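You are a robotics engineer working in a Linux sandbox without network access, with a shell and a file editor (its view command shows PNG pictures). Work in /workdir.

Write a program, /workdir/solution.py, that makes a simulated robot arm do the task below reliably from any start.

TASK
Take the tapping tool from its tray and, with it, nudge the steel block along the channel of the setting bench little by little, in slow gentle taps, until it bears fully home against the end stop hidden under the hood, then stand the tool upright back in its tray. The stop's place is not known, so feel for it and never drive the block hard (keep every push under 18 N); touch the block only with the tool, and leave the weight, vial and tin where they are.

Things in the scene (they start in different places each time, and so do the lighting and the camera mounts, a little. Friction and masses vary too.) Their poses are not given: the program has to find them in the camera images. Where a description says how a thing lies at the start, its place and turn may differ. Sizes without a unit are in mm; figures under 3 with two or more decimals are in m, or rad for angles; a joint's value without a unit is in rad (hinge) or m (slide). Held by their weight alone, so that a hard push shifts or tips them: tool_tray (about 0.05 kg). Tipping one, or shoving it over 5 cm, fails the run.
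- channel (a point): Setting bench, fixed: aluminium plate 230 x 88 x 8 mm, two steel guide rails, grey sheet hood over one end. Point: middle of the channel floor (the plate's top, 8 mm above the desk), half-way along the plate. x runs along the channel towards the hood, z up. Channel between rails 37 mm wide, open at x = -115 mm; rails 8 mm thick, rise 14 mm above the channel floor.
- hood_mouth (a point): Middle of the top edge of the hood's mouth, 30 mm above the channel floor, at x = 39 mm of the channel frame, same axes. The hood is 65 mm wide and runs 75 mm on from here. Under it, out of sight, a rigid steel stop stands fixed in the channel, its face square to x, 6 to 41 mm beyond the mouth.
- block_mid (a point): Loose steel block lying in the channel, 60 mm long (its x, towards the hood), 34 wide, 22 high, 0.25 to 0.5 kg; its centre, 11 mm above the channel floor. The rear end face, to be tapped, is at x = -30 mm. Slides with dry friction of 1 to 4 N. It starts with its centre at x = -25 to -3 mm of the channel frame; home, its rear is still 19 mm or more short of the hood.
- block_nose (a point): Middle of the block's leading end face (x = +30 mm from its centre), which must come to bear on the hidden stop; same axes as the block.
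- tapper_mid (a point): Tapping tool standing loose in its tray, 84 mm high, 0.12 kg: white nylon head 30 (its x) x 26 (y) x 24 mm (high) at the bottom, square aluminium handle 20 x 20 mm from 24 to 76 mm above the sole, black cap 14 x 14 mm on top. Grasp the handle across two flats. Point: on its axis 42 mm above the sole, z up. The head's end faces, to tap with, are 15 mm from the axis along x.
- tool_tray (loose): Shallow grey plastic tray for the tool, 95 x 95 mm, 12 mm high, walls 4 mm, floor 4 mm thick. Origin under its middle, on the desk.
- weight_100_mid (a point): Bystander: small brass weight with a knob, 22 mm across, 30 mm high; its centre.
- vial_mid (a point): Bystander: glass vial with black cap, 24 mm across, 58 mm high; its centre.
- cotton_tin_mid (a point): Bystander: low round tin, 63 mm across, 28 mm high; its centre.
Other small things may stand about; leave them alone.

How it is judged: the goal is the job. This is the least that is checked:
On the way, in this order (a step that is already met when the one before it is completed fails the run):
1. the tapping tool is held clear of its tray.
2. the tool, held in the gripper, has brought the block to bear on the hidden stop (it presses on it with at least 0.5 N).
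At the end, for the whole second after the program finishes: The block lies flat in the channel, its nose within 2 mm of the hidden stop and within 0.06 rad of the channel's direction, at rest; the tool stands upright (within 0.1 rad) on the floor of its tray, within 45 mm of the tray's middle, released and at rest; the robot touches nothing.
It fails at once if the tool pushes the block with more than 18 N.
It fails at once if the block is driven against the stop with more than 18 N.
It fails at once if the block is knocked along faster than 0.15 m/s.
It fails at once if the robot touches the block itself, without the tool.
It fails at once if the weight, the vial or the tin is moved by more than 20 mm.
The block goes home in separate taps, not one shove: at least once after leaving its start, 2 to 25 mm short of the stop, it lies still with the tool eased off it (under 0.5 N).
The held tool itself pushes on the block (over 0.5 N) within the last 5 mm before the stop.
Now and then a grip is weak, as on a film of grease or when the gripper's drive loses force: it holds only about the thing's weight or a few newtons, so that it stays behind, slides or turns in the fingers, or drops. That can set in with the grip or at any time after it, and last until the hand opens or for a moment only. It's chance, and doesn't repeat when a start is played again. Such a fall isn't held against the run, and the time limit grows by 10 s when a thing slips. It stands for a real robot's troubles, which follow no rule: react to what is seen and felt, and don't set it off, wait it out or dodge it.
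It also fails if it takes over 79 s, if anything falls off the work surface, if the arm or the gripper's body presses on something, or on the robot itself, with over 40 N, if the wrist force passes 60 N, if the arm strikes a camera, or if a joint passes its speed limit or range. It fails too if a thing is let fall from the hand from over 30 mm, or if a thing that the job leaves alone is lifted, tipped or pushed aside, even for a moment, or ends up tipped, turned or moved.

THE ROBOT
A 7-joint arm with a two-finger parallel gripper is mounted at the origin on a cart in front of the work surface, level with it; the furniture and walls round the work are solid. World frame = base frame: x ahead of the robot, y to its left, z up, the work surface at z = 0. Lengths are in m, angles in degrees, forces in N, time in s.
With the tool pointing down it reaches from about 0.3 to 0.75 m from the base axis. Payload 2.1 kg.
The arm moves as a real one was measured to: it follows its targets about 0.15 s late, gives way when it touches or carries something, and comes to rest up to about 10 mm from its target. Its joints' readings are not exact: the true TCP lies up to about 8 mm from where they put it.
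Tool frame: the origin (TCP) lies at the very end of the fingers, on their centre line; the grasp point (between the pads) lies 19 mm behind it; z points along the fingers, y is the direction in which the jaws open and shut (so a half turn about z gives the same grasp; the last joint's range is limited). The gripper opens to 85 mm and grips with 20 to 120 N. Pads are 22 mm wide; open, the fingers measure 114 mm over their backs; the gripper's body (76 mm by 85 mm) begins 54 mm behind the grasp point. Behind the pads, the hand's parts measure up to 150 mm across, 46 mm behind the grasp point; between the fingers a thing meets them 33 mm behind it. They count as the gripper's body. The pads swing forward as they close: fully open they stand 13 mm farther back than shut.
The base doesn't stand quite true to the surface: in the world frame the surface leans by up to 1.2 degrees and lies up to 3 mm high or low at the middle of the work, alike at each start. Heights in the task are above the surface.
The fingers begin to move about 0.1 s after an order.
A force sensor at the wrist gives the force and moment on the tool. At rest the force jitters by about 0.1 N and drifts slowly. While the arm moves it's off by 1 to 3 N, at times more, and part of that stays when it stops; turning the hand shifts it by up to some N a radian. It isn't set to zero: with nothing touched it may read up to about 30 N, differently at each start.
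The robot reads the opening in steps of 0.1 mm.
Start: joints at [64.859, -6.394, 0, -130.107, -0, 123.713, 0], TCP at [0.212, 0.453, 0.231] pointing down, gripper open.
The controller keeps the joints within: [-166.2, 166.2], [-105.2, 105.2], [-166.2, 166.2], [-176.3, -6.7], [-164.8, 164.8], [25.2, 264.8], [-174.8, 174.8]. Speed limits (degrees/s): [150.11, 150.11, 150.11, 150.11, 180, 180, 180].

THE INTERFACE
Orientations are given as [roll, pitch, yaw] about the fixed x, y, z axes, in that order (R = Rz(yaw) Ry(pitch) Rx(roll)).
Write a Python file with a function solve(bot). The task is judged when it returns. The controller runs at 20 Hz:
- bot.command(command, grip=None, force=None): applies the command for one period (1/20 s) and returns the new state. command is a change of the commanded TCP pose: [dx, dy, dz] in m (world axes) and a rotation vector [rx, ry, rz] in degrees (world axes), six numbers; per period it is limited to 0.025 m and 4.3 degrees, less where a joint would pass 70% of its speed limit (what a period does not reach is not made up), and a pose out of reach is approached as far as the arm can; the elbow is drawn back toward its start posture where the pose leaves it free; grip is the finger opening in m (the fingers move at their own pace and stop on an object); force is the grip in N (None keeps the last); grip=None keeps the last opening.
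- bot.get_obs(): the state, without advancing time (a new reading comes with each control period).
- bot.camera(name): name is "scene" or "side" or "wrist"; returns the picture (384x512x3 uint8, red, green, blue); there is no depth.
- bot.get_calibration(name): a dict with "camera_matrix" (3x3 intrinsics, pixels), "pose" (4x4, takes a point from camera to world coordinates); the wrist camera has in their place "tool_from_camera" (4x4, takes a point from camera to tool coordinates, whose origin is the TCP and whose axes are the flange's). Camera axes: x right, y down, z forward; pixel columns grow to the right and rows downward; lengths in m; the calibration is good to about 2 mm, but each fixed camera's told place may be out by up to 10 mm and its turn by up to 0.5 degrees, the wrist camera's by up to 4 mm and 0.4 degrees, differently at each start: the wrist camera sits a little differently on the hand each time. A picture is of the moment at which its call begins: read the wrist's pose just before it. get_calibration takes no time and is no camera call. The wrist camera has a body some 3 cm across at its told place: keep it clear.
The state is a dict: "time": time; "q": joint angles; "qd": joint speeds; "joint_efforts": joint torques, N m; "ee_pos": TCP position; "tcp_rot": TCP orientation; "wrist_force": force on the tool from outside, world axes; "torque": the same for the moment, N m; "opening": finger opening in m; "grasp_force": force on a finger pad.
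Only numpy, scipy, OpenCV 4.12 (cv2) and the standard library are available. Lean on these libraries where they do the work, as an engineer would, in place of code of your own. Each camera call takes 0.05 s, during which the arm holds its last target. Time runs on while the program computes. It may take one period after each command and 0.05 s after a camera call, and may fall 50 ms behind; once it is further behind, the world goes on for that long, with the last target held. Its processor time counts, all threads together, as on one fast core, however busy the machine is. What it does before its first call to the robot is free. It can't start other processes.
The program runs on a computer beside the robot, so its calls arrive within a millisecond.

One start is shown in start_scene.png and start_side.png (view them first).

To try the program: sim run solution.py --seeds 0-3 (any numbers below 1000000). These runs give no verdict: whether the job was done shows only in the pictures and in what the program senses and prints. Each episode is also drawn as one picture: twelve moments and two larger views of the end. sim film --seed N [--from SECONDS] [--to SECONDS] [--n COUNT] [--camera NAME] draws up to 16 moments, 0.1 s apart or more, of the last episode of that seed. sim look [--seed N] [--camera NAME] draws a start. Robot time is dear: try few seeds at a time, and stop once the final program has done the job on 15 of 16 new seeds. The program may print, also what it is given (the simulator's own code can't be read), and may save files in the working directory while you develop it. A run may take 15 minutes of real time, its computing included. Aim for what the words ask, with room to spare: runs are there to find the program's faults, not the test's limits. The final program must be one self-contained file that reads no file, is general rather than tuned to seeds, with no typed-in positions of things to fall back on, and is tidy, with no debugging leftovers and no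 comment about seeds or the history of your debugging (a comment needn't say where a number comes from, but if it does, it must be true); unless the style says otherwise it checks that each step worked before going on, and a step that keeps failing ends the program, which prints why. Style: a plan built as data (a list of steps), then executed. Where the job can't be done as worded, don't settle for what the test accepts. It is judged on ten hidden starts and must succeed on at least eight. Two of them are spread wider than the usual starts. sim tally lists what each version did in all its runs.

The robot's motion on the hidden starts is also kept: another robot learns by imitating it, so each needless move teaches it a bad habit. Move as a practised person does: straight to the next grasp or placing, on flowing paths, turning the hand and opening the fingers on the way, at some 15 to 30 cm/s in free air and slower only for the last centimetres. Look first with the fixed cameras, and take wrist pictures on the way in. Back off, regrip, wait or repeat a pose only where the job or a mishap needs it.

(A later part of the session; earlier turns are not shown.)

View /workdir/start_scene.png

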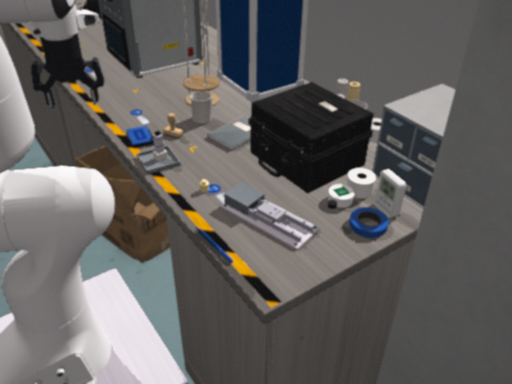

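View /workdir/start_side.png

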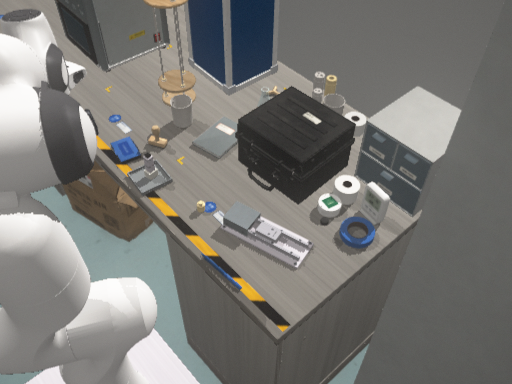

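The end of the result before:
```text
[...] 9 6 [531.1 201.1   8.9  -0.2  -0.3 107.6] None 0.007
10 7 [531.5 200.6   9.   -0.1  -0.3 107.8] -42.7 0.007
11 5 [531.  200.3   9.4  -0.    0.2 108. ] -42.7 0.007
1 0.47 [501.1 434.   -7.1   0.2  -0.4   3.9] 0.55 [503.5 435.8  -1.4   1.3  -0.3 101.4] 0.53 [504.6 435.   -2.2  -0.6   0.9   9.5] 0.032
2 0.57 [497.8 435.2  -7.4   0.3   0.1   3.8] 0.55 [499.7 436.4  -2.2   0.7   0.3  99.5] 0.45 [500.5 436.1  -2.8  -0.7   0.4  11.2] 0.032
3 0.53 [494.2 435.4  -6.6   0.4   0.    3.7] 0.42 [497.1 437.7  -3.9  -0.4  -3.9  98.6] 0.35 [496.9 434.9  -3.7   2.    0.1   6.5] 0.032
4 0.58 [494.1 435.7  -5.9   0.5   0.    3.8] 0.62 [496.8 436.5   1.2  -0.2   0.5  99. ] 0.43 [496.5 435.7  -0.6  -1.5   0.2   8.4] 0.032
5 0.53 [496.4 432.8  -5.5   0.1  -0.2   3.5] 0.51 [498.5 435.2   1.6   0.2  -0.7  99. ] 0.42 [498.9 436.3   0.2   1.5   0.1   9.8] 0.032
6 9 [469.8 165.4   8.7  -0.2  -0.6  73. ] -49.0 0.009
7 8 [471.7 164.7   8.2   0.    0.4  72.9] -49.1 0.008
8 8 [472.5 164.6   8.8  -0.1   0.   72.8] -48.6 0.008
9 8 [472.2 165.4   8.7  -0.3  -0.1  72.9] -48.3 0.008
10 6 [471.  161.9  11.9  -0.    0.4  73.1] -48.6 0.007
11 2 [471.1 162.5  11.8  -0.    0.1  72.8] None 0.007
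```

```bash
cd /workdir; cat > dev/p2_arm.py <<'E'


# ------------------------------------------------------------------ the arm

def hand_pose(coords):
    """Pose from (x, y, z, roll, pitch, yaw), where roll 0 points the fingers down."""
    return pose(coords[:3], rot=Rotation.from_euler("xyz", coords[3:] + [180, 0, 0], degrees=True).as_matrix())


def hand_coords(T):
    roll, pitch, yaw = Rotation.from_matrix(T[:3, :3]).as_euler("xyz", degrees=True)
    return np.r_[T[:3, 3], wrap(roll - 180), pitch, wrap(yaw - 45) + 45]


class Arm:
    """Moves the hand by overlapping minimum-jerk strokes, trimming out the arm's sag."""

    LAG = 0.16
    TRIM_GAIN = 2.5
    TRIM_LIMIT = np.array([0.02, 0.02, 0.02, 4, 4, 6])

    def __init__(self, bot):
        self.bot = bot
        self.obs = bot.get_obs()
        self.base = self.sent = hand_coords(self.hand)
        self.strokes = []
        self.trim = np.zeros(6)
        self.loose_axis = np.zeros(3)  # a direction in which contact, not sag, explains the error
        self.grip = self.force = None

    @property
    def time(self):
        return self.obs["time"]

    @property
    def hand(self):
        return pose(self.obs["ee_pos"], rot=Rotation.from_euler("xyz", self.obs["tcp_rot"], degrees=True).as_matrix())

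    @property
    def wrist_force(self):
        return np.array(self.obs["wrist_force"])

    @property
    def goal(self):
        return self.planned(np.inf)

    @property
    def remaining(self):
        """Time until the planned motion ends."""
        return max([start + duration for start, duration, _ in self.strokes], default=0) - self.time

    def planned(self, t):
        coords = self.base.copy()
        for start, duration, change in self.strokes:
            s = min(max((t - start) / duration, 0), 1)
            coords += change * s ** 3 * (10 - 15 * s + 6 * s * s)
        return coords

    def shift(self, change, duration, delay=0.0):
        change = np.r_[change, np.zeros(6 - len(change))]
        self.strokes.append((self.time + delay, duration, change))

    def glide(self, target, least=0.4, delay=0.0):
        """Blend in a stroke that ends at the target pose.  Returns its duration."""
        change = hand_coords(target) - self.goal
        duration = max(least, 0.35 + norm(change[:3]) / 0.21, norm(change[3:]) / 46)
        self.shift(change, duration, delay)
        return duration

    def halt(self, back=0.0):
        """Drop the planned motion and hold the target of `back` seconds ago."""
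        self.base, self.strokes = self.planned(self.time - back), []

    def sense(self):
        self.obs = self.bot.get_obs()

    def tick(self):
        self.sense()
        due = self.planned(self.time - self.LAG)
        velocity = (self.planned(self.time) - due) / self.LAG
        error = due - hand_coords(self.hand)
        for part, slow, fast in ((slice(0, 3), 0.02, 0.15), (slice(3, 6), 5, 40)):
            v, e = velocity[part], error[part]
            e -= v * (v @ e) / (v @ v + slow ** 2)
            e /= 1 + v @ v / fast ** 2
        error[:3] -= self.loose_axis * (self.loose_axis @ error[:3])
        self.trim = np.clip(self.trim + self.TRIM_GAIN * PERIOD * error, -self.TRIM_LIMIT, self.TRIM_LIMIT)
        change = self.planned(self.time + PERIOD) + self.trim - self.sent
        change[:3] /= max(1, norm(change[:3]) / 0.024)
        change[3:] /= max(1, abs(change[3:]).sum() / 4.25)
        turn = hand_pose(self.sent + change)[:3, :3] @ hand_pose(self.sent)[:3, :3].T
        self.sent = self.sent + change
        command = np.r_[change[:3], Rotation.from_matrix(turn).as_rotvec(degrees=True)]
        self.obs = self.bot.command(command, grip=self.grip, force=self.force)
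        while self.strokes and sum(self.strokes[0][:2]) < self.time - 1:
            self.base = self.base + self.strokes.pop(0)[2]
E
cat > dev/p3_job.py <<'E'


# ------------------------------------------------------------------ the job
GRIP_HEIGHT = 59 * MM
TOOL_TO_HAND = pose((0, 0, GRIP_HEIGHT - 19 * MM)) @ pose(yaw=-90) @ np.diag([1., -1, -1, 1])
def f6(T): return np.r_[T[:3,3]*1e3,Rotation.from_matrix(T[:3,:3]).as_euler('xyz',degrees=True)].round(1)
def level(T): return pose(T[:3,3],yaw_of(T))
def solve(bot):
    np.set_printoptions(precision=1,suppress=True,linewidth=200)
    arm=Arm(bot)
    cal=bot.get_calibration('wrist'); K=cal['camera_matrix']
    vs=[View(bot.camera(n),bot.get_calibration(n)['camera_matrix'],bot.get_calibration(n)['pose']) for n in('side','scene')]
    mount=true_mount(View(bot.camera('wrist'),K,cal['tool_from_camera']))
    _,tray,tool=survey_tray(vs); _,bench=survey_bench(vs)
    def look():
        arm.sense(); h=arm.hand; v=View(bot.camera('wrist'),K,h@mount); hide_hand(v); arm.tick(); return v
    def run(T):
        t=arm.time+T
        while arm.time<t-1e-6: arm.tick()
    arm.sense(); arm.grip=.055; arm.force=60
    c=arm.goal; c[:3]=tool[:3,3]+[0,0,.135]
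    T=arm.glide(hand_pose(c)); run(T*.5)
    votes=0
    for i in range(3):
        v=look(); s,y=find_tray(v,tray,16); tool=pose(tool[:3,3]-tray[:3,3]+y[:3,3],yaw_of(tool)); tray=level(y); arm.tick()
        a,b=find_standing_tool(v,tool,20,range(0,90,10) if i<2 else (0,)); print(arm.time,s,a[0],b[0],f6(a[1]),f6(y))
        if i and abs(wrap(2*(yaw_of(a[1])-yaw_of(tool))))>90: a,b=b,a
        votes+=a[0]-b[0]; tool=level(a[1]); arm.tick()
    if votes<0: tool=tool@pose(yaw=90)
    if abs(wrap(yaw_of(tool)-90-40))>90: tool=tool@pose(yaw=180)
    g=tool@TOOL_TO_HAND
    T=arm.glide(pose((0,0,.095))@g,arm.remaining); 
    run(max(arm.remaining-.9,0)); arm.shift([0,0,-.095],1.3); run(.45)
    for i in range(2):
        v=look(); s,y=find_tray(v,tray,6); tray=level(y); tool[2,3]=tray[2,3]+.004
        a,b=find_standing_tool(v,tool,8,(0,)); print(arm.time,s,a[0],b[0],f6(a[1]),f6(y))
        tool=level(a[1]); arm.glide(tool@TOOL_TO_HAND); run(.1)
    run(arm.remaining+.15); look(); print('err',f6(inv(arm.hand)@tool))
    arm.grip=0; run(.7); print(arm.obs['opening'],arm.obs['grasp_force']); look()
    held=inv(arm.hand)@tool
    held=inv(TOOL_TO_HAND)@pose((0,0,0)); d=offset(held,inv(arm.hand)@tool); d[[0,4,5]]=0; held=nudge(held,d)
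    def inhand(v):
        s,T=refine(v,TOOL,v.camera@inv(mount)@held,spread(1,3,3,3,1,1)); print('  held',round(s,2),offset(held,mount@inv(v.camera)@T)*[1e3,1e3,1e3,57,57,57])
    def at(x,z): return bench@pose((x-TAP_FACE,0,z))@inv(held)
    arm.shift([0,0,.07],.8); run(.35)
    T=arm.glide(at(-.066,.06)); t0=arm.time; rear=None
    while arm.remaining>.4:
        v=look(); inhand(v); n,b,r=find_bench(v,bench,26); print(round(arm.time,2),n,f6(b),r)
        if n>=6: bench=b; rear=r or rear
        run(.15)
    bench=level(bench)
    arm.glide(at(rear-.009,.06)); arm.shift([0,0,-.054],1.1,.1)
    for i in range(4):
        run(.2); v=look(); inhand(v); n,b,r=find_bench(v,bench,8); print(round(arm.time,2),n,f6(b),r)
        if n>=5: bench=level(b); arm.glide(at(rear-.009,.006))
    run(arm.remaining+.3)
    u=bench[:3,0]; arm.loose_axis=u; f0=arm.wrist_force
    def x(): return (inv(bench)@arm.hand@held)[:3,3]+[TAP_FACE,0,0]
    def tk(tag):
        arm.tick(); print('%s %.2f cmd %.1f'%(tag,arm.time,(u@(arm.sent[:3]-arm.obs['ee_pos']))*1e3),x()*1e3,(arm.wrist_force-f0)@bench[:3,:3],round(arm.obs['grasp_force'],1))
    for k in range(14):
        hit=False; f0=arm.wrist_force
        while x()[0]<rear+.007 and not hit:
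            arm.shift(u*.02*.05,.1); tk('P'); hit=-(arm.wrist_force-f0)@u>8
        arm.halt(); top=x()[0]
        while x()[0]>top-.002:
            arm.shift(-u*.03*.05,.1); tk('R'); top=max(top,x()[0])
        arm.halt(); rear=top; tk('H');tk('H')
        v=look(); inhand(v); n,b,r=find_bench(v,bench,8); print(round(arm.time,2),n,f6(b),r,rear)
        if hit: break
    arm.loose_axis=np.zeros(3)
    arm.shift(-u*.005,.4); arm.shift([0,0,.06],.8,.1); run(.5)
    tgt=pose(tray[:3,3]+[0,0,.07],yaw_of(bench))@inv(held)
    arm.glide(tgt); run(arm.remaining-.4); arm.shift([0,0,-.056],.9); run(.5)
    v=look(); v.hide(arm.hand@held,TOOL.corners); s,y=find_tray(v,tray,8); print(s,f6(y),f6(tray)); run(arm.remaining+.15); f0=arm.wrist_force
    for i in range(40):
        arm.shift([0,0,-.001],.1); arm.tick(); print((arm.hand@held)[2,3]*1e3-tray[2,3]*1e3,arm.wrist_force-f0)
        if (arm.wrist_force-f0)[2]>4: break
    arm.halt(.1); arm.grip=.055; run(.45); arm.shift([0,0,.09],.9); run(1.1); look()
E
cat > dev/wrap.py <<'E'

_solve=solve
def solve(bot):
    import pickle,time,builtins,traceback
    rec=dict(log=[],pics=[],out=[],cal={n:bot.get_calibration(n) for n in('scene','side','wrist')})
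    class B:
        def get_obs(s): return bot.get_obs()
        def get_calibration(s,n): return bot.get_calibration(n)
        def command(s,c,grip=None,force=None):
            o=bot.command(c,grip=grip,force=force); rec['log'].append((np.array(c),grip,o)); return o
        def camera(s,n):
            o=bot.get_obs(); im=bot.camera(n); rec['pics'].append((n,o,im)); return im
    global DBG
    def DBG(*a): rec['out'].append('[%.2f] '%bot.get_obs()['time']+' '.join(str(x) for x in a))
    if QUIET: globals()['print']=DBG
    try: _solve(B())
    except Exception: builtins.print(traceback.format_exc())
    key='%03d'%int(abs(rec['pics'][0][1]['wrist_force'][0])*1e3%1000)
    name='/workdir/data/run_%s_%s'%(TAG,key)
    pickle.dump(rec,open(name+'.pkl','wb')); open(name+'.txt','w').write('\n'.join(rec['out'])+'\n')
    builtins.print(name, *rec['out'][-1:])
E
cat > dev/go.sh <<'E'
#!/bin/bash
cd /workdir; (cat dev/p1_vision.py dev/p2_arm.py dev/p3_job.py; echo "TAG='$1'; QUIET=True"; cat dev/wrap.py; [ -n "$3" ] && cat $3) > dev/try.py; sim run dev/try.py --seeds $2
E
chmod +x dev/go.sh; dev/go.sh a 0; cat data/run_a_*.txt
```

```text
seed 0: ran (27.89 s, 0.14 s of it while the program computed)
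  peaks (forces smoothed over 0.04 s; joint_speed as a share of its limit): {'wrist_N': 9.03, 'joint_speed': 0.43}
  printed:
    /workdir/data/run_a_763 [24.94] 6.95017648818628 [-0.9 -0.3  4.2]
seed 0 drawn, picture: /workdir/pics/film_16_0.png
1 run
[1.34] 1.3417 0.48198163550586437 0.45216802202926865 0.5745528547109463 [496.9 394.7   5.   -0.5  -0.2  -1. ] [485.9 387.3   0.6   0.4  -0.8  78.5]
[1.54] 1.5417 0.4698260701280657 0.4458473048732295 0.5720592724608107 [498.9 396.   -0.8  -0.7   0.   -1.8] [488.3 389.9  -6.2  -0.2  -0.1  78.7]
[1.74] 1.7417 0.4876597959194762 0.40230288040191003 0.5899669233254337 [496.8 396.3  -0.2  -1.   -1.   -2.2] [486.  390.2  -5.5  -0.1  -0.2  78.2]
[2.94] 2.9417 0.4282757354862611 0.5964892136125534 0.38227526879970264 [493.  396.7  -0.4   0.1   0.1  88.2] [483.6 389.4  -6.1  -0.1   0.1  78.2]
[3.14] 3.1417 0.4535541649346212 0.6249296134885488 0.44571280610579844 [492.5 396.2   1.3   0.1   0.1  87.7] [483.4 388.9  -5.4  -0.2  -0.   78.1]
[3.94] err [  -0.5    1.7   40.4 -179.7   -0.   -90.3]
[4.64] 0.019285 59.241726994514465
[5.19]   held 0.68 [-0.3  2.   5.2 -0.2  0.2  0.4]
[5.19] 5.19 0 [516.1  31.    8.    0.    0.   70. ] None
[5.44]   held 0.69 [-0.3  2.   5.2 -0.2  0.2  0.4]
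[5.44] 5.44 0 [516.1  31.    8.    0.    0.   70. ] None
[5.69]   held 0.68 [-0.3  1.9  5.1 -0.2  0.2  0.4]
[5.69] 5.69 0 [516.1  31.    8.    0.    0.   70. ] None
[5.94]   held 0.7 [-0.3  1.9  5.1 -0.2  0.2  0.4]
[5.94] 5.94 0 [516.1  31.    8.    0.    0.   70. ] None
[6.19]   held 0.69 [-0.3  1.9  5.1 -0.2  0.2  0.4]
[6.19] 6.19 1 [523.9  29.7   8.    0.    0.   70. ] None
[6.44]   held 0.69 [-0.3  1.9  5.2 -0.2  0.2  0.4]
[6.44] 6.44 3 [524.6  29.7  10.4  -0.4   0.3  70.3] None
[6.69]   held 0.68 [-0.2  1.9  5.  -0.1  0.2  0.4]
[6.69] 6.69 7 [526.1  28.4   7.3  -0.9  -0.2  70.4] -0.04391882109039648
[6.94]   held 0.59 [-0.2  1.9  5.1 -0.1  0.1  0.5]
[6.94] 6.94 6 [526.2  27.9   6.6  -1.   -0.3  70.5] None
[7.19]   held 0.66 [-0.2  1.9  5.  -0.1  0.1  0.4]
[7.19] 7.19 5 [527.   27.4   6.1  -0.9   0.1  70. ] None
[7.64]   held 0.6 [-0.2  1.9  5.  -0.1  0.1  0.4]
[7.64] 7.64 7 [525.8  27.1   7.8   0.4  -0.   70. ] -0.04278902314017438
[7.94]   held 0.59 [-0.2  2.3  4.9  0.3  0.1  0.4]
[7.94] 7.94 7 [526.7  27.1   5.9  -0.5   0.3  70. ] -0.04282143583316704
[8.24]   held 0.58 [-0.1  2.   5.  -0.   0.1  0.5]
[8.24] 8.24 6 [526.9  27.5   5.7  -0.5   0.6  69.9] -0.04292010567850153
[8.54]   held 0.59 [-0.2  1.9  5.1 -0.2  0.2  0.3]
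[8.54] 8.54 5 [527.2  28.3   5.4  -0.6  -0.1  69.8] -0.042827251022158744
[9.29] P 9.29 cmd 2.9 [-52.1  -0.8   6.4] [-0.  -0.2  0. ] 58.7
[9.34] P 9.34 cmd 3.8 [-52.1  -0.8   6.1] [ 0.  -0.1  0.1] 58.7
[9.39] P 9.39 cmd 4.6 [-51.8  -0.7   5.9] [-0.2  0.1  0.2] 58.7
[9.44] P 9.44 cmd 5.1 [-51.3  -0.7   5.9] [-0.2  0.   0.4] 58.7
[9.49] P 9.49 cmd 5.3 [-50.4  -0.5   5.8] [-0.3  0.1  0.2] 58.7
[9.54] P 9.54 cmd 5.1 [-49.2  -0.3   5.8] [-0.1 -0.3 -0.3] 58.7
[9.59] P 9.59 cmd 4.9 [-48.   -0.    5.7] [-0.1 -0.5  0.4] 58.7
[9.64] P 9.64 cmd 4.5 [-46.6   0.3   5.8] [-0.2 -0.7  0.3] 58.7
[9.69] P 9.69 cmd 4.3 [-45.3   0.6   5.7] [-0.  -0.3  0.1] 58.7
[9.74] P 9.74 cmd 4.1 [-44.1   0.8   5.7] [-0.1 -0.1  0. ] 58.7
[9.79] P 9.79 cmd 4.0 [-43.    1.1   5.7] [0.  0.1 0.1] 58.7
[9.84] P 9.84 cmd 4.0 [-42.    1.2   5.8] [-0.5 -0.2  0.3] 58.7
[9.89] P 9.89 cmd 4.2 [-41.2   1.4   5.8] [-0.8  0.1 -0. ] 58.7
[9.94] P 9.94 cmd 4.3 [-40.2   1.5   5.8] [-0.5  0.  -0.2] 58.7
[9.99] P 9.99 cmd 4.2 [-39.1   1.6   6. ] [-0.5  0.3 -0.3] 58.7
[10.04] P 10.04 cmd 4.1 [-37.9   1.5   6.1] [-0.4  0.2 -0.3] 58.7
[10.09] P 10.09 cmd 3.9 [-36.8   1.4   6.2] [-0.5 -0.1 -0. ] 58.7
[10.14] R 10.14 cmd 1.9 [-35.6   1.2   6.3] [-0.2  0.1 -0.3] 58.7
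[10.19] R 10.19 cmd -0.6 [-34.6   1.    6.3] [0.  0.3 0.2] 58.7
[10.24] R 10.24 cmd -2.8 [-34.    0.6   6.3] [0.  0.4 0.3] 58.7
[10.29] R 10.29 cmd -4.3 [-34.    0.4   6.2] [ 0.2 -0.1  0.1] 58.7
[10.34] R 10.34 cmd -5.1 [-34.8   0.    6. ] [ 0.3 -0.  -0.1] 58.7
[10.39] R 10.39 cmd -5.3 [-36.1  -0.3   5.8] [ 0.5  0.2 -0.1] 58.7
[10.44] H 10.44 cmd -3.6 [-37.9  -0.9   5.8] [0.7 0.4 0. ] 58.7
[10.49] H 10.49 cmd -1.7 [-39.8  -1.4   5.7] [-0.2 -0.3 -0. ] 58.7
[10.59]   held 0.58 [-0.2  2.   5.  -0.   0.1  0.5]
[10.59] 10.59 5 [526.9  28.5   6.2  -0.7   0.3  69.7] -0.03483834404105486 -0.033970792270322556
[10.64] P 10.64 cmd 1.5 [-42.6  -2.2   5.7] [-0.1 -0.  -0. ] 58.7
[10.69] P 10.69 cmd 2.2 [-42.3  -2.1   5.6] [ 0.1 -0.2  0.2] 58.7
[10.74] P 10.74 cmd 2.6 [-41.6  -1.9   5.6] [-0.1 -0.1  0.1] 58.7
[10.79] P 10.79 cmd 2.7 [-40.7  -1.6   5.6] [-0.4  0.4  0.1] 58.7
[10.84] P 10.84 cmd 2.6 [-39.6  -1.2   5.5] [-0.1  0.1 -0.4] 58.7
[10.89] P 10.89 cmd 2.4 [-38.5  -0.8   5.5] [ 0.1 -0.1 -0.1] 58.7
[10.94] P 10.94 cmd 2.3 [-37.3  -0.5   5.5] [ 0.1 -0.1 -0.3] 58.7
[10.99] P 10.99 cmd 2.1 [-36.2  -0.3   5.6] [ 0.2  0.2 -0.3] 58.7
[11.04] P 11.04 cmd 2.0 [-35.1  -0.2   5.7] [ 0.1 -0.  -0.1] 58.7
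[11.09] P 11.09 cmd 2.0 [-34.   -0.2   5.9] [-0.1 -0.  -0.3] 58.7
[11.14] P 11.14 cmd 2.2 [-33.3  -0.3   6.1] [-0.5  0.5 -0.1] 58.6
[11.19] P 11.19 cmd 2.5 [-32.6  -0.3   6.2] [-0.4  0.5 -0.4] 58.6
[11.24] P 11.24 cmd 2.8 [-31.9  -0.5   6.2] [-0.4  0.3 -0.3] 58.6
[11.29] P 11.29 cmd 3.0 [-31.1  -0.6   6.2] [-0.8  0.4 -0.1] 58.6
[11.34] P 11.34 cmd 3.1 [-30.2  -0.7   6.2] [-0.6  0.4 -0.2] 58.6
[11.39] P 11.39 cmd 3.1 [-29.2  -0.9   6.2] [-0.6  0.3  0. ] 58.6
[11.44] P 11.44 cmd 3.0 [-28.1  -1.1   6.2] [-0.8  0.1 -0.4] 58.6
[11.49] P 11.49 cmd 2.9 [-26.9  -1.3   6.2] [-0.4  0.3 -0.5] 58.6
[11.54] R 11.54 cmd 1.0 [-25.8  -1.4   6.1] [-0.7  0.1 -0.3] 58.6
[11.59] R 11.59 cmd -1.5 [-24.7  -1.6   6. ] [-0.1  0.3  0.2] 58.6
[11.64] R 11.64 cmd -3.7 [-24.   -1.7   5.9] [-0.1  0.2  0.5] 58.6
[11.69] R 11.69 cmd -5.2 [-24.1  -1.7   5.7] [0.4 0.2 0.2] 58.6
[11.74] R 11.74 cmd -5.9 [-24.9  -1.9   5.5] [ 0.1 -0.2 -0. ] 58.6
[11.79] R 11.79 cmd -6.2 [-26.1  -2.2   5.4] [ 0.3  0.2 -0.1] 58.6
[11.84] H 11.84 cmd -4.5 [-27.8  -2.8   5.4] [ 0.   0.2 -0. ] 58.6
[11.89] H 11.89 cmd -2.8 [-29.6  -3.3   5.3] [-0.3 -0.3 -0.4] 58.6
[11.99]   held 0.57 [-0.2  2.1  4.9  0.1  0.1  0.4]
[11.99] 11.99 5 [526.5  28.8   6.6  -0.1   0.   70.2] -0.02489095344492727 -0.024037998270359524
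[12.04] P 12.04 cmd -0.1 [-31.8  -4.1   5.3] [-0.   0.1 -0. ] 58.6
[12.09] P 12.09 cmd 0.5 [-31.4  -3.9   5.3] [ 0.3 -0.  -0.1] 58.6
[12.14] P 12.14 cmd 0.8 [-30.6  -3.6   5.3] [ 0.1 -0.1 -0.1] 58.6
[12.19] P 12.19 cmd 0.8 [-29.6  -3.2   5.3] [-0.  0.  0.] 58.6
[12.24] P 12.24 cmd 0.8 [-28.6  -2.6   5.2] [ 0.4  0.2 -0.1] 58.6
[12.29] P 12.29 cmd 0.6 [-27.4  -2.    5.1] [ 0.3  0.3 -0.2] 58.6
[12.34] P 12.34 cmd 0.5 [-26.3  -1.4   5. ] [0.5 0.2 0.1] 58.7
[12.39] P 12.39 cmd 0.5 [-25.3  -0.8   4.9] [ 0.3  0.5 -0.2] 58.7
[12.44] P 12.44 cmd 0.6 [-24.4  -0.4   4.9] [0.3 0.5 0.1] 58.7
[12.49] P 12.49 cmd 0.8 [-23.6   0.    4.9] [0.1 0.2 0. ] 58.7
[12.54] P 12.54 cmd 1.3 [-23.    0.3   4.9] [-0.1  0.1 -0. ] 58.7
[12.59] P 12.59 cmd 1.7 [-22.5   0.5   5. ] [-0.2  0.2 -0.2] 58.7
[12.64] P 12.64 cmd 2.0 [-21.8   0.5   5.2] [-0.4  0.3 -0.1] 58.7
[12.69] P 12.69 cmd 2.2 [-21.    0.6   5.5] [-0.6  0.2 -0.3] 58.7
[12.74] P 12.74 cmd 2.2 [-20.    0.7   5.8] [-0.5  0.2  0.1] 58.7
[12.79] P 12.79 cmd 2.3 [-19.1   0.7   6.1] [-0.2  0.4 -0.3] 58.7
[12.84] P 12.84 cmd 2.3 [-18.1   0.7   6.5] [-0.3  0.4 -0.1] 58.7
[12.89] P 12.89 cmd 2.3 [-17.    0.8   6.7] [-0.5  0.3 -0.2] 58.7
[12.94] P 12.94 cmd 2.4 [-16.2   0.9   7. ] [-0.5  0.1 -0.2] 58.7
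[12.99] R 12.99 cmd 0.8 [-15.3   0.8   7.2] [-0.7  0.1 -0.1] 58.7
[13.04] R 13.04 cmd -1.6 [-14.5   0.9   7.3] [-0.2 -0.   0.1] 58.7
[13.09] R 13.09 cmd -3.6 [-14.    0.8   7.3] [0.2 0.2 0.2] 58.8
[13.14] R 13.14 cmd -5.1 [-14.    0.8   7.1] [0.3 0.  0.1] 58.7
[13.19] R 13.19 cmd -6.3 [-14.3   0.8   6.9] [0.6 0.2 0.1] 58.7
[13.24] R 13.24 cmd -7.1 [-15.    0.7   6.7] [ 0.6  0.3 -0.1] 58.8
[13.29] R 13.29 cmd -7.5 [-16.1   0.5   6.5] [ 0.4  0.2 -0.3] 58.8
[13.34] H 13.34 cmd -6.1 [-17.5   0.    6.3] [ 0.4  0.1 -0. ] 58.8
[13.39] H 13.39 cmd -4.5 [-19.1  -0.4   6.2] [ 0.3 -0.  -0.1] 58.8
[13.49]   held 0.58 [-0.2  2.   5.  -0.1  0.1  0.4]
[13.49] 13.49 5 [526.5  28.8   6.5   0.1  -0.   70.1] -0.014646877126633831 -0.013952555381849679
[13.54] P 13.54 cmd -1.5 [-21.7  -1.2   6. ] [ 0.2 -0.1  0.1] 58.8
[13.59] P 13.59 cmd -0.5 [-21.7  -1.2   6. ] [ 0.4 -0.2  0. ] 58.8
[13.64] P 13.64 cmd 0.5 [-21.7  -1.2   6. ] [ 0.2 -0.2  0. ] 58.8
[13.69] P 13.69 cmd 1.3 [-21.5  -1.1   6. ] [ 0.3 -0.3  0.1] 58.8
[13.74] P 13.74 cmd 1.8 [-21.  -1.   6.] [ 0.1 -0.2  0.2] 58.8
[13.79] P 13.79 cmd 2.0 [-20.1  -0.7   6. ] [-0.3 -0.2  0.3] 58.8
[13.84] P 13.84 cmd 1.9 [-19.1  -0.3   6. ] [-0.1 -0.1  0.2] 58.8
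[13.89] P 13.89 cmd 1.8 [-18.    0.1   6. ] [ 0.2 -0.2  0. ] 58.8
[13.94] P 13.94 cmd 1.8 [-16.9   0.5   5.9] [0.1 0.1 0.1] 58.8
[13.99] P 13.99 cmd 1.9 [-16.    0.9   5.9] [0.2 0.  0.5] 58.8
[14.04] P 14.04 cmd 2.0 [-15.1   1.2   5.9] [ 0.4 -0.1  0.1] 58.8
[14.09] P 14.09 cmd 2.3 [-14.3   1.5   5.9] [0.2 0.  0.3] 58.8
[14.14] P 14.14 cmd 2.6 [-13.6   1.7   5.9] [-0.1 -0.3 -0.2] 58.8
[14.19] P 14.19 cmd 3.1 [-13.1   1.7   6. ] [-0.4 -0.3 -0.1] 58.8
[14.24] P 14.24 cmd 3.5 [-12.6   1.6   6.2] [-0.5 -0.2 -0.1] 58.8
[14.29] P 14.29 cmd 3.8 [-11.9   1.5   6.3] [-0.3 -0.2  0.1] 58.8
[14.34] P 14.34 cmd 4.0 [-11.1   1.4   6.3] [-0.5 -0.1  0.1] 58.8
[14.39] P 14.39 cmd 4.1 [-10.2   1.2   6.4] [-0.6 -0.3  0.1] 58.8
[14.44] P 14.44 cmd 4.1 [-9.2  0.9  6.4] [-0.4 -0.1 -0.3] 58.8
[14.49] P 14.49 cmd 4.1 [-8.2  0.7  6.4] [-0.4 -0.1  0.2] 58.8
[14.54] P 14.54 cmd 4.2 [-7.2  0.5  6.4] [-0.6 -0.2  0.1] 58.8
[14.59] P 14.59 cmd 4.2 [-6.2  0.3  6.3] [-0.4 -0.2  0. ] 58.8
[14.64] R 14.64 cmd 2.4 [-5.2  0.   6.3] [-0.7 -0.2  0. ] 58.8
[14.69] R 14.69 cmd -0.0 [-4.3 -0.2  6.1] [-0.2 -0.2  0. ] 58.8
[14.74] R 14.74 cmd -2.2 [-3.6 -0.3  6. ] [-0.  -0.1  0.1] 58.8
[14.79] R 14.79 cmd -3.8 [-3.5 -0.3  5.8] [-0.  -0.5  0.2] 58.7
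[14.84] R 14.84 cmd -5.3 [-3.5 -0.3  5.7] [ 0.4 -0.1 -0.1] 58.7
[14.89] R 14.89 cmd -6.6 [-3.7 -0.3  5.6] [ 0.2 -0.2  0. ] 58.7
[14.94] R 14.94 cmd -7.7 [-4.1 -0.4  5.6] [ 0.2 -0.1  0. ] 58.7
[14.99] R 14.99 cmd -8.5 [-4.9 -0.7  5.6] [0.4 0.  0.1] 58.7
[15.04] R 15.04 cmd -8.8 [-6.  -1.2  5.6] [0.3 0.1 0.1] 58.7
[15.09] H 15.09 cmd -7.4 [-7.5 -1.7  5.6] [0.5 0.2 0.2] 58.7
[15.14] H 15.14 cmd -5.8 [-9.  -2.2  5.6] [0.1 0.2 0. ] 58.7
[15.24]   held 0.57 [-0.2  2.   5.  -0.1  0.1  0.5]
[15.24] 15.24 5 [526.4  29.    6.2  -0.    0.5  70.2] -0.004483762758434217 -0.0035049161870604716
[15.29] P 15.29 cmd -3.1 [-11.3  -2.7   5.5] [-0.   0.2  0.1] 58.7
[15.34] P 15.34 cmd -2.1 [-11.3  -2.7   5.5] [ 0.2  0.3 -0. ] 58.7
[15.39] P 15.39 cmd -1.0 [-11.4  -2.6   5.5] [0.1 0.2 0.1] 58.7
[15.44] P 15.44 cmd -0.0 [-11.4  -2.6   5.4] [-0.   0.2  0.1] 58.7
[15.49] P 15.49 cmd 0.9 [-11.4  -2.5   5.4] [-0.2  0.2  0.1] 58.7
[15.54] P 15.54 cmd 1.6 [-11.   -2.4   5.4] [-0.3  0.1  0. ] 58.7
[15.59] P 15.59 cmd 1.8 [-10.3  -2.1   5.4] [-0.3 -0.1  0.1] 58.7
[15.64] P 15.64 cmd 1.8 [-9.3 -1.7  5.4] [-0.1 -0.4 -0. ] 58.7
[15.69] P 15.69 cmd 1.7 [-8.1 -1.3  5.4] [-0.  -0.1 -0.2] 58.7
[15.74] P 15.74 cmd 1.6 [-7.  -0.8  5.4] [ 0.3 -0.3  0.3] 58.7
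[15.79] P 15.79 cmd 1.6 [-6.  -0.5  5.4] [ 0.3 -0.1 -0. ] 58.7
[15.84] P 15.84 cmd 1.7 [-5.1 -0.1  5.4] [ 0.2  0.2 -0.1] 58.7
[15.89] P 15.89 cmd 1.8 [-4.2  0.2  5.4] [ 0.1  0.  -0. ] 58.7
[15.94] P 15.94 cmd 2.0 [-3.4  0.5  5.4] [-0.1  0.1  0. ] 58.8
[15.99] P 15.99 cmd 2.4 [-2.7  0.8  5.4] [-0.5  0.2  0.2] 58.7
[16.04] P 16.04 cmd 2.9 [-2.2  1.   5.4] [-0.7 -0.2  0.1] 58.7
[16.09] P 16.09 cmd 3.3 [-1.6  1.3  5.4] [-0.5 -0.1  0.2] 58.7
[16.14] P 16.14 cmd 3.6 [-0.9  1.5  5.4] [-0.5 -0.1 -0.1] 58.7
[16.19] P 16.19 cmd 3.8 [-0.1  1.7  5.4] [-0.6 -0.1 -0.2] 58.7
[16.24] P 16.24 cmd 3.8 [0.9 1.8 5.6] [-0.8 -0.1 -0.2] 58.7
[16.29] P 16.29 cmd 3.8 [1.9 1.9 5.8] [-0.9 -0.  -0.1] 58.7
[16.34] P 16.34 cmd 3.7 [3.  1.8 6.1] [-0.8  0.  -0.1] 58.7
[16.39] P 16.39 cmd 3.6 [4.1 1.7 6.4] [-1.   0.4 -0. ] 58.7
[16.44] R 16.44 cmd 1.8 [5.2 1.6 6.8] [-1.   0.5 -0.1] 58.7
[16.49] R 16.49 cmd -0.6 [6.1 1.5 7.2] [-0.2  0.2  0. ] 58.8
[16.54] R 16.54 cmd -2.7 [6.7 1.4 7.4] [-0.1  0.3 -0. ] 58.8
[16.59] R 16.59 cmd -4.2 [6.7 1.4 7.5] [-0.4  0.  -0. ] 58.7
[16.64] R 16.64 cmd -5.7 [6.7 1.4 7.5] [0.2 0.2 0.1] 58.7
[16.69] R 16.69 cmd -7.0 [6.5 1.4 7.4] [0.4 0.6 0. ] 58.7
[16.74] R 16.74 cmd -7.9 [5.9 1.3 7.2] [0.4 0.4 0.1] 58.7
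[16.79] R 16.79 cmd -8.3 [4.7 1.1 7. ] [ 0.3  0.3 -0.1] 58.7
[16.84] H 16.84 cmd -6.9 [3.3 0.7 6.7] [ 0.4 -0.1 -0. ] 58.7
[16.89] H 16.89 cmd -5.3 [1.7 0.3 6.5] [ 0.  -0.4  0.2] 58.7
[16.99]   held 0.58 [-0.2  1.9  5.  -0.2  0.1  0.4]
[16.99] 16.99 5 [526.2  29.1   7.8  -0.4  -0.7  70.4] 0.005778983486514004 0.0067274382525080705
[17.04] P 17.04 cmd -2.4 [-0.7 -0.4  6. ] [0.1 0.1 0.2] 58.7
[17.09] P 17.09 cmd -1.4 [-0.7 -0.4  6. ] [0.7 0.2 0.2] 58.7
[17.14] P 17.14 cmd -0.4 [-0.7 -0.4  6. ] [0.6 0.1 0.2] 58.7
[17.19] P 17.19 cmd 0.6 [-0.8 -0.4  6. ] [0.4 0.1 0.1] 58.7
[17.24] P 17.24 cmd 1.6 [-0.8 -0.4  6. ] [0.4 0.1 0.1] 58.7
[17.29] P 17.29 cmd 2.4 [-0.6 -0.3  6. ] [0.2 0.1 0. ] 58.7
[17.34] P 17.34 cmd 2.9 [-0.1 -0.2  6. ] [ 0.2  0.1 -0.2] 58.7
[17.39] P 17.39 cmd 3.2 [0.6 0.  6. ] [ 0.2  0.1 -0.1] 58.7
[17.44] P 17.44 cmd 3.3 [1.6 0.2 6.2] [ 0.1  0.2 -0.4] 58.7
[17.49] P 17.49 cmd 3.2 [2.7 0.3 6.3] [ 0.4  0.1 -0.4] 58.7
[17.54] P 17.54 cmd 3.1 [3.8 0.3 6.4] [ 0.6  0.3 -0.4] 58.7
[17.59] P 17.59 cmd 3.1 [4.9 0.3 6.4] [ 0.5  0.3 -0.3] 58.7
[17.64] P 17.64 cmd 3.1 [5.9 0.3 6.4] [ 0.7  0.1 -0.3] 58.7
[17.69] P 17.69 cmd 3.0 [6.9 0.2 6.4] [-0.4  0.5  0.1] 58.7
[17.74] P 17.74 cmd 3.3 [7.6 0.1 6.3] [-0.4  0.4  0.2] 58.7
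[17.79] P 17.79 cmd 3.6 [8.3 0.1 6.2] [-0.4  0.3  0.2] 58.7
[17.84] P 17.84 cmd 3.9 [9.1 0.  6.2] [-0.1  0.2  0.2] 58.7
[17.89] P 17.89 cmd 4.1 [ 9.9 -0.   6.1] [0.1 0.2 0.1] 58.7
[17.94] P 17.94 cmd 4.1 [10.8 -0.1  6. ] [-0.1  0.3  0.4] 58.7
[17.99] P 17.99 cmd 4.0 [11.9 -0.   6. ] [-0.2  0.4  0.1] 58.7
[18.04] P 18.04 cmd 4.0 [12.9 -0.1  6. ] [-0.3  0.2  0.3] 58.7
[18.09] P 18.09 cmd 3.9 [14.1 -0.1  6. ] [-0.4  0.4  0.3] 58.7
[18.14] R 18.14 cmd 2.9 [14.2  0.3  5.9] [-1.3  0.3  0.2] 58.8
[18.19] R 18.19 cmd 1.4 [14.2  0.4  5.8] [-2.   0.3  0.5] 58.8
[18.24] R 18.24 cmd -0.1 [14.2  0.3  5.9] [-1.4  0.3  0.2] 58.8
[18.29] R 18.29 cmd -1.6 [14.1  0.4  5.8] [-1.2  0.   0.3] 58.8
[18.34] R 18.34 cmd -3.1 [14.1  0.3  5.8] [-1.2  0.1  0.2] 58.8
[18.39] R 18.39 cmd -4.5 [14.1  0.3  5.8] [-0.1  0.2  0.1] 58.8
[18.44] R 18.44 cmd -5.9 [13.9  0.3  5.8] [0.5 0.3 0. ] 58.8
[18.49] R 18.49 cmd -7.0 [13.6  0.1  5.8] [ 0.6  0.2 -0. ] 58.8
[18.54] R 18.54 cmd -7.7 [12.7 -0.2  5.8] [0.6 0.5 0.3] 58.8
[18.59] R 18.59 cmd -8.1 [11.6 -0.7  5.8] [0.7 0.6 0.3] 58.8
[18.64] H 18.64 cmd -6.7 [10.2 -1.3  5.8] [ 0.8  0.5 -0. ] 58.8
[18.69] H 18.69 cmd -5.2 [ 8.7 -1.7  5.6] [ 0.4  0.2 -0.1] 58.8
[18.79]   held 0.58 [-0.2  1.9  5.  -0.1  0.1  0.5]
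[18.79] 18.79 5 [526.2  28.8   5.5   0.    0.7  70.4] None 0.014183255358168249
[18.84] P 18.84 cmd -2.2 [ 6.2 -1.7  5.1] [ 0.1  0.3 -0.3] 58.8
[18.89] P 18.89 cmd -1.2 [ 6.1 -1.6  5. ] [ 0.5  0.2 -0.1] 58.8
[18.94] P 18.94 cmd -0.1 [ 6.1 -1.5  4.9] [ 0.2  0.  -0.1] 58.8
[18.99] P 18.99 cmd 0.9 [ 6.1 -1.4  4.9] [ 0.1  0.  -0.2] 58.8
[19.04] P 19.04 cmd 1.8 [ 6.1 -1.5  4.9] [-0.   0.1 -0.2] 58.8
[19.09] P 19.09 cmd 2.5 [ 6.5 -1.3  4.9] [-0.2  0.  -0.3] 58.8
[19.14] P 19.14 cmd 2.9 [ 7.1 -1.1  4.9] [-0.2  0.1 -0.1] 58.8
[19.19] P 19.19 cmd 3.0 [ 7.9 -0.6  4.9] [0.1 0.4 0. ] 58.8
[19.24] P 19.24 cmd 3.0 [ 9.  -0.2  4.9] [ 0.1  0.6 -0. ] 58.8
[19.29] P 19.29 cmd 3.0 [10.   0.2  4.9] [-0.   0.3 -0.3] 58.8
[19.34] P 19.34 cmd 3.1 [11.   0.6  4.9] [-0.   0.2 -0.6] 58.8
[19.39] P 19.39 cmd 3.2 [11.8  1.   4.9] [ 0.1  0.2 -0.4] 58.8
[19.44] P 19.44 cmd 3.4 [12.7  1.3  4.9] [ 0.2  0.3 -0.3] 58.8
[19.49] P 19.49 cmd 3.6 [13.4  1.7  4.9] [ 0.  -0.1 -0.1] 58.8
[19.54] P 19.54 cmd 3.9 [14.2  2.   4.9] [-2.6  0.   1. ] 58.9
[19.59] P 19.59 cmd 4.8 [14.2  2.   4.9] [-2.6  0.2 -0.4] 58.9
[19.64] P 19.64 cmd 5.8 [14.2  2.   4.9] [-2.6  0.4 -0.1] 58.8
[19.69] P 19.69 cmd 6.8 [14.3  2.   4.9] [-3.   0.2 -0.2] 58.8
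[19.74] P 19.74 cmd 7.8 [14.3  2.   4.9] [-3.8  0.1  0.1] 58.9
[19.79] P 19.79 cmd 8.7 [14.3  2.   4.9] [-4.2  0.1 -0.1] 58.8
[19.84] P 19.84 cmd 9.6 [14.4  2.   4.9] [-4.9  0.1 -0.2] 58.8
[19.89] P 19.89 cmd 10.6 [14.4  2.   5. ] [-5.6  0.2 -0.2] 58.8
[19.94] P 19.94 cmd 11.6 [14.5  1.9  5. ] [-6.2  0.2 -0.3] 58.8
[19.99] P 19.99 cmd 12.5 [14.5  1.9  5. ] [-6.7  0.1 -0.4] 58.8
[20.04] P 20.04 cmd 13.5 [14.5  1.9  5. ] [-7.4  0.4 -0.4] 58.9
[20.09] P 20.09 cmd 14.4 [14.6  1.8  5.1] [-8.   0.3 -0.5] 58.9
[20.14] R 20.14 cmd 13.6 [14.6  1.8  5.1] [-8.8  0.5 -0.5] 58.9
[20.19] R 20.19 cmd 12.1 [14.6  1.7  5.1] [-8.7  0.6 -0.4] 58.9
[20.24] R 20.24 cmd 10.6 [14.6  1.7  5.2] [-8.5  0.6 -0.5] 58.9
[20.29] R 20.29 cmd 9.1 [14.6  1.7  5.1] [-8.   0.7 -0.6] 58.8
[20.34] R 20.34 cmd 7.7 [14.5  1.7  5.1] [-6.8  0.6 -0.7] 58.9
[20.39] R 20.39 cmd 6.3 [14.4  1.7  5.1] [-5.7  0.6 -0.8] 58.9
[20.44] R 20.44 cmd 4.9 [14.3  1.6  5.1] [-4.3  0.5 -1. ] 58.9
[20.49] R 20.49 cmd 3.5 [14.2  1.6  5.1] [-3.5  0.6 -1.1] 59.0
[20.54] R 20.54 cmd 2.1 [14.1  1.3  5.2] [-2.5  0.5 -0.5] 59.0
[20.59] R 20.59 cmd 0.7 [14.   1.1  5.3] [-1.4  0.2 -0.5] 59.1
[20.64] R 20.64 cmd -0.8 [14.   0.6  5.6] [-0.7  0.1 -0.4] 59.1
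[20.69] R 20.69 cmd -2.2 [13.9  0.   5.9] [ 0.4 -0.1 -0.2] 59.2
[20.74] R 20.74 cmd -3.4 [13.6 -0.5  6.1] [ 0.4  0.4 -0.3] 59.2
[20.79] R 20.79 cmd -4.1 [12.8 -1.   6.2] [ 0.2  0.4 -0.1] 59.2
[20.84] R 20.84 cmd -4.5 [11.6 -1.4  6.2] [0.4 0.2 0.1] 59.2
[20.89] H 20.89 cmd -3.1 [10.2 -2.   6.2] [ 0.   0.1 -0.4] 59.2
[20.94] H 20.94 cmd -1.5 [ 8.7 -2.7  6.2] [-0.4  0.3 -0.2] 59.2
[21.04]   held 0.57 [-0.1  2.1  4.9  0.1  0.1  0.5]
[21.04] 21.04 6 [526.2  29.    5.4   0.2   1.   70.3] None 0.014615618756068764
[23.89] 0.5238732363443598 [483.5 388.   -4.2  -0.1   0.1  78.2] [483.4 388.9  -5.4   0.    0.   78.1]
[24.39] 11.65903781331277 [-0.2  0.4 -0.9]
[24.44] 11.871254123543611 [-0.2  0.1 -0.4]
[24.49] 11.908233241923618 [-0.1  0.2 -0.5]
[24.54] 11.819031897577272 [-0.   0.4 -0.3]
[24.59] 11.402132722308751 [ 0.2  0.5 -0.1]
[24.64] 10.700944574829766 [ 0.1  0.7 -0.5]
[24.69] 9.790932468331315 [-0.2  0.6 -0.6]
[24.74] 8.82850999288571 [-0.4  0.1 -0.6]
[24.79] 7.907778966644569 [-0.3  0.2 -0.6]
[24.84] 6.985724911682667 [ 0.3 -0.1  3.4]
[24.89] 6.968690738009946 [-0.4  0.   3.4]
[24.94] 6.95017648818628 [-0.9 -0.3  4.2]
```

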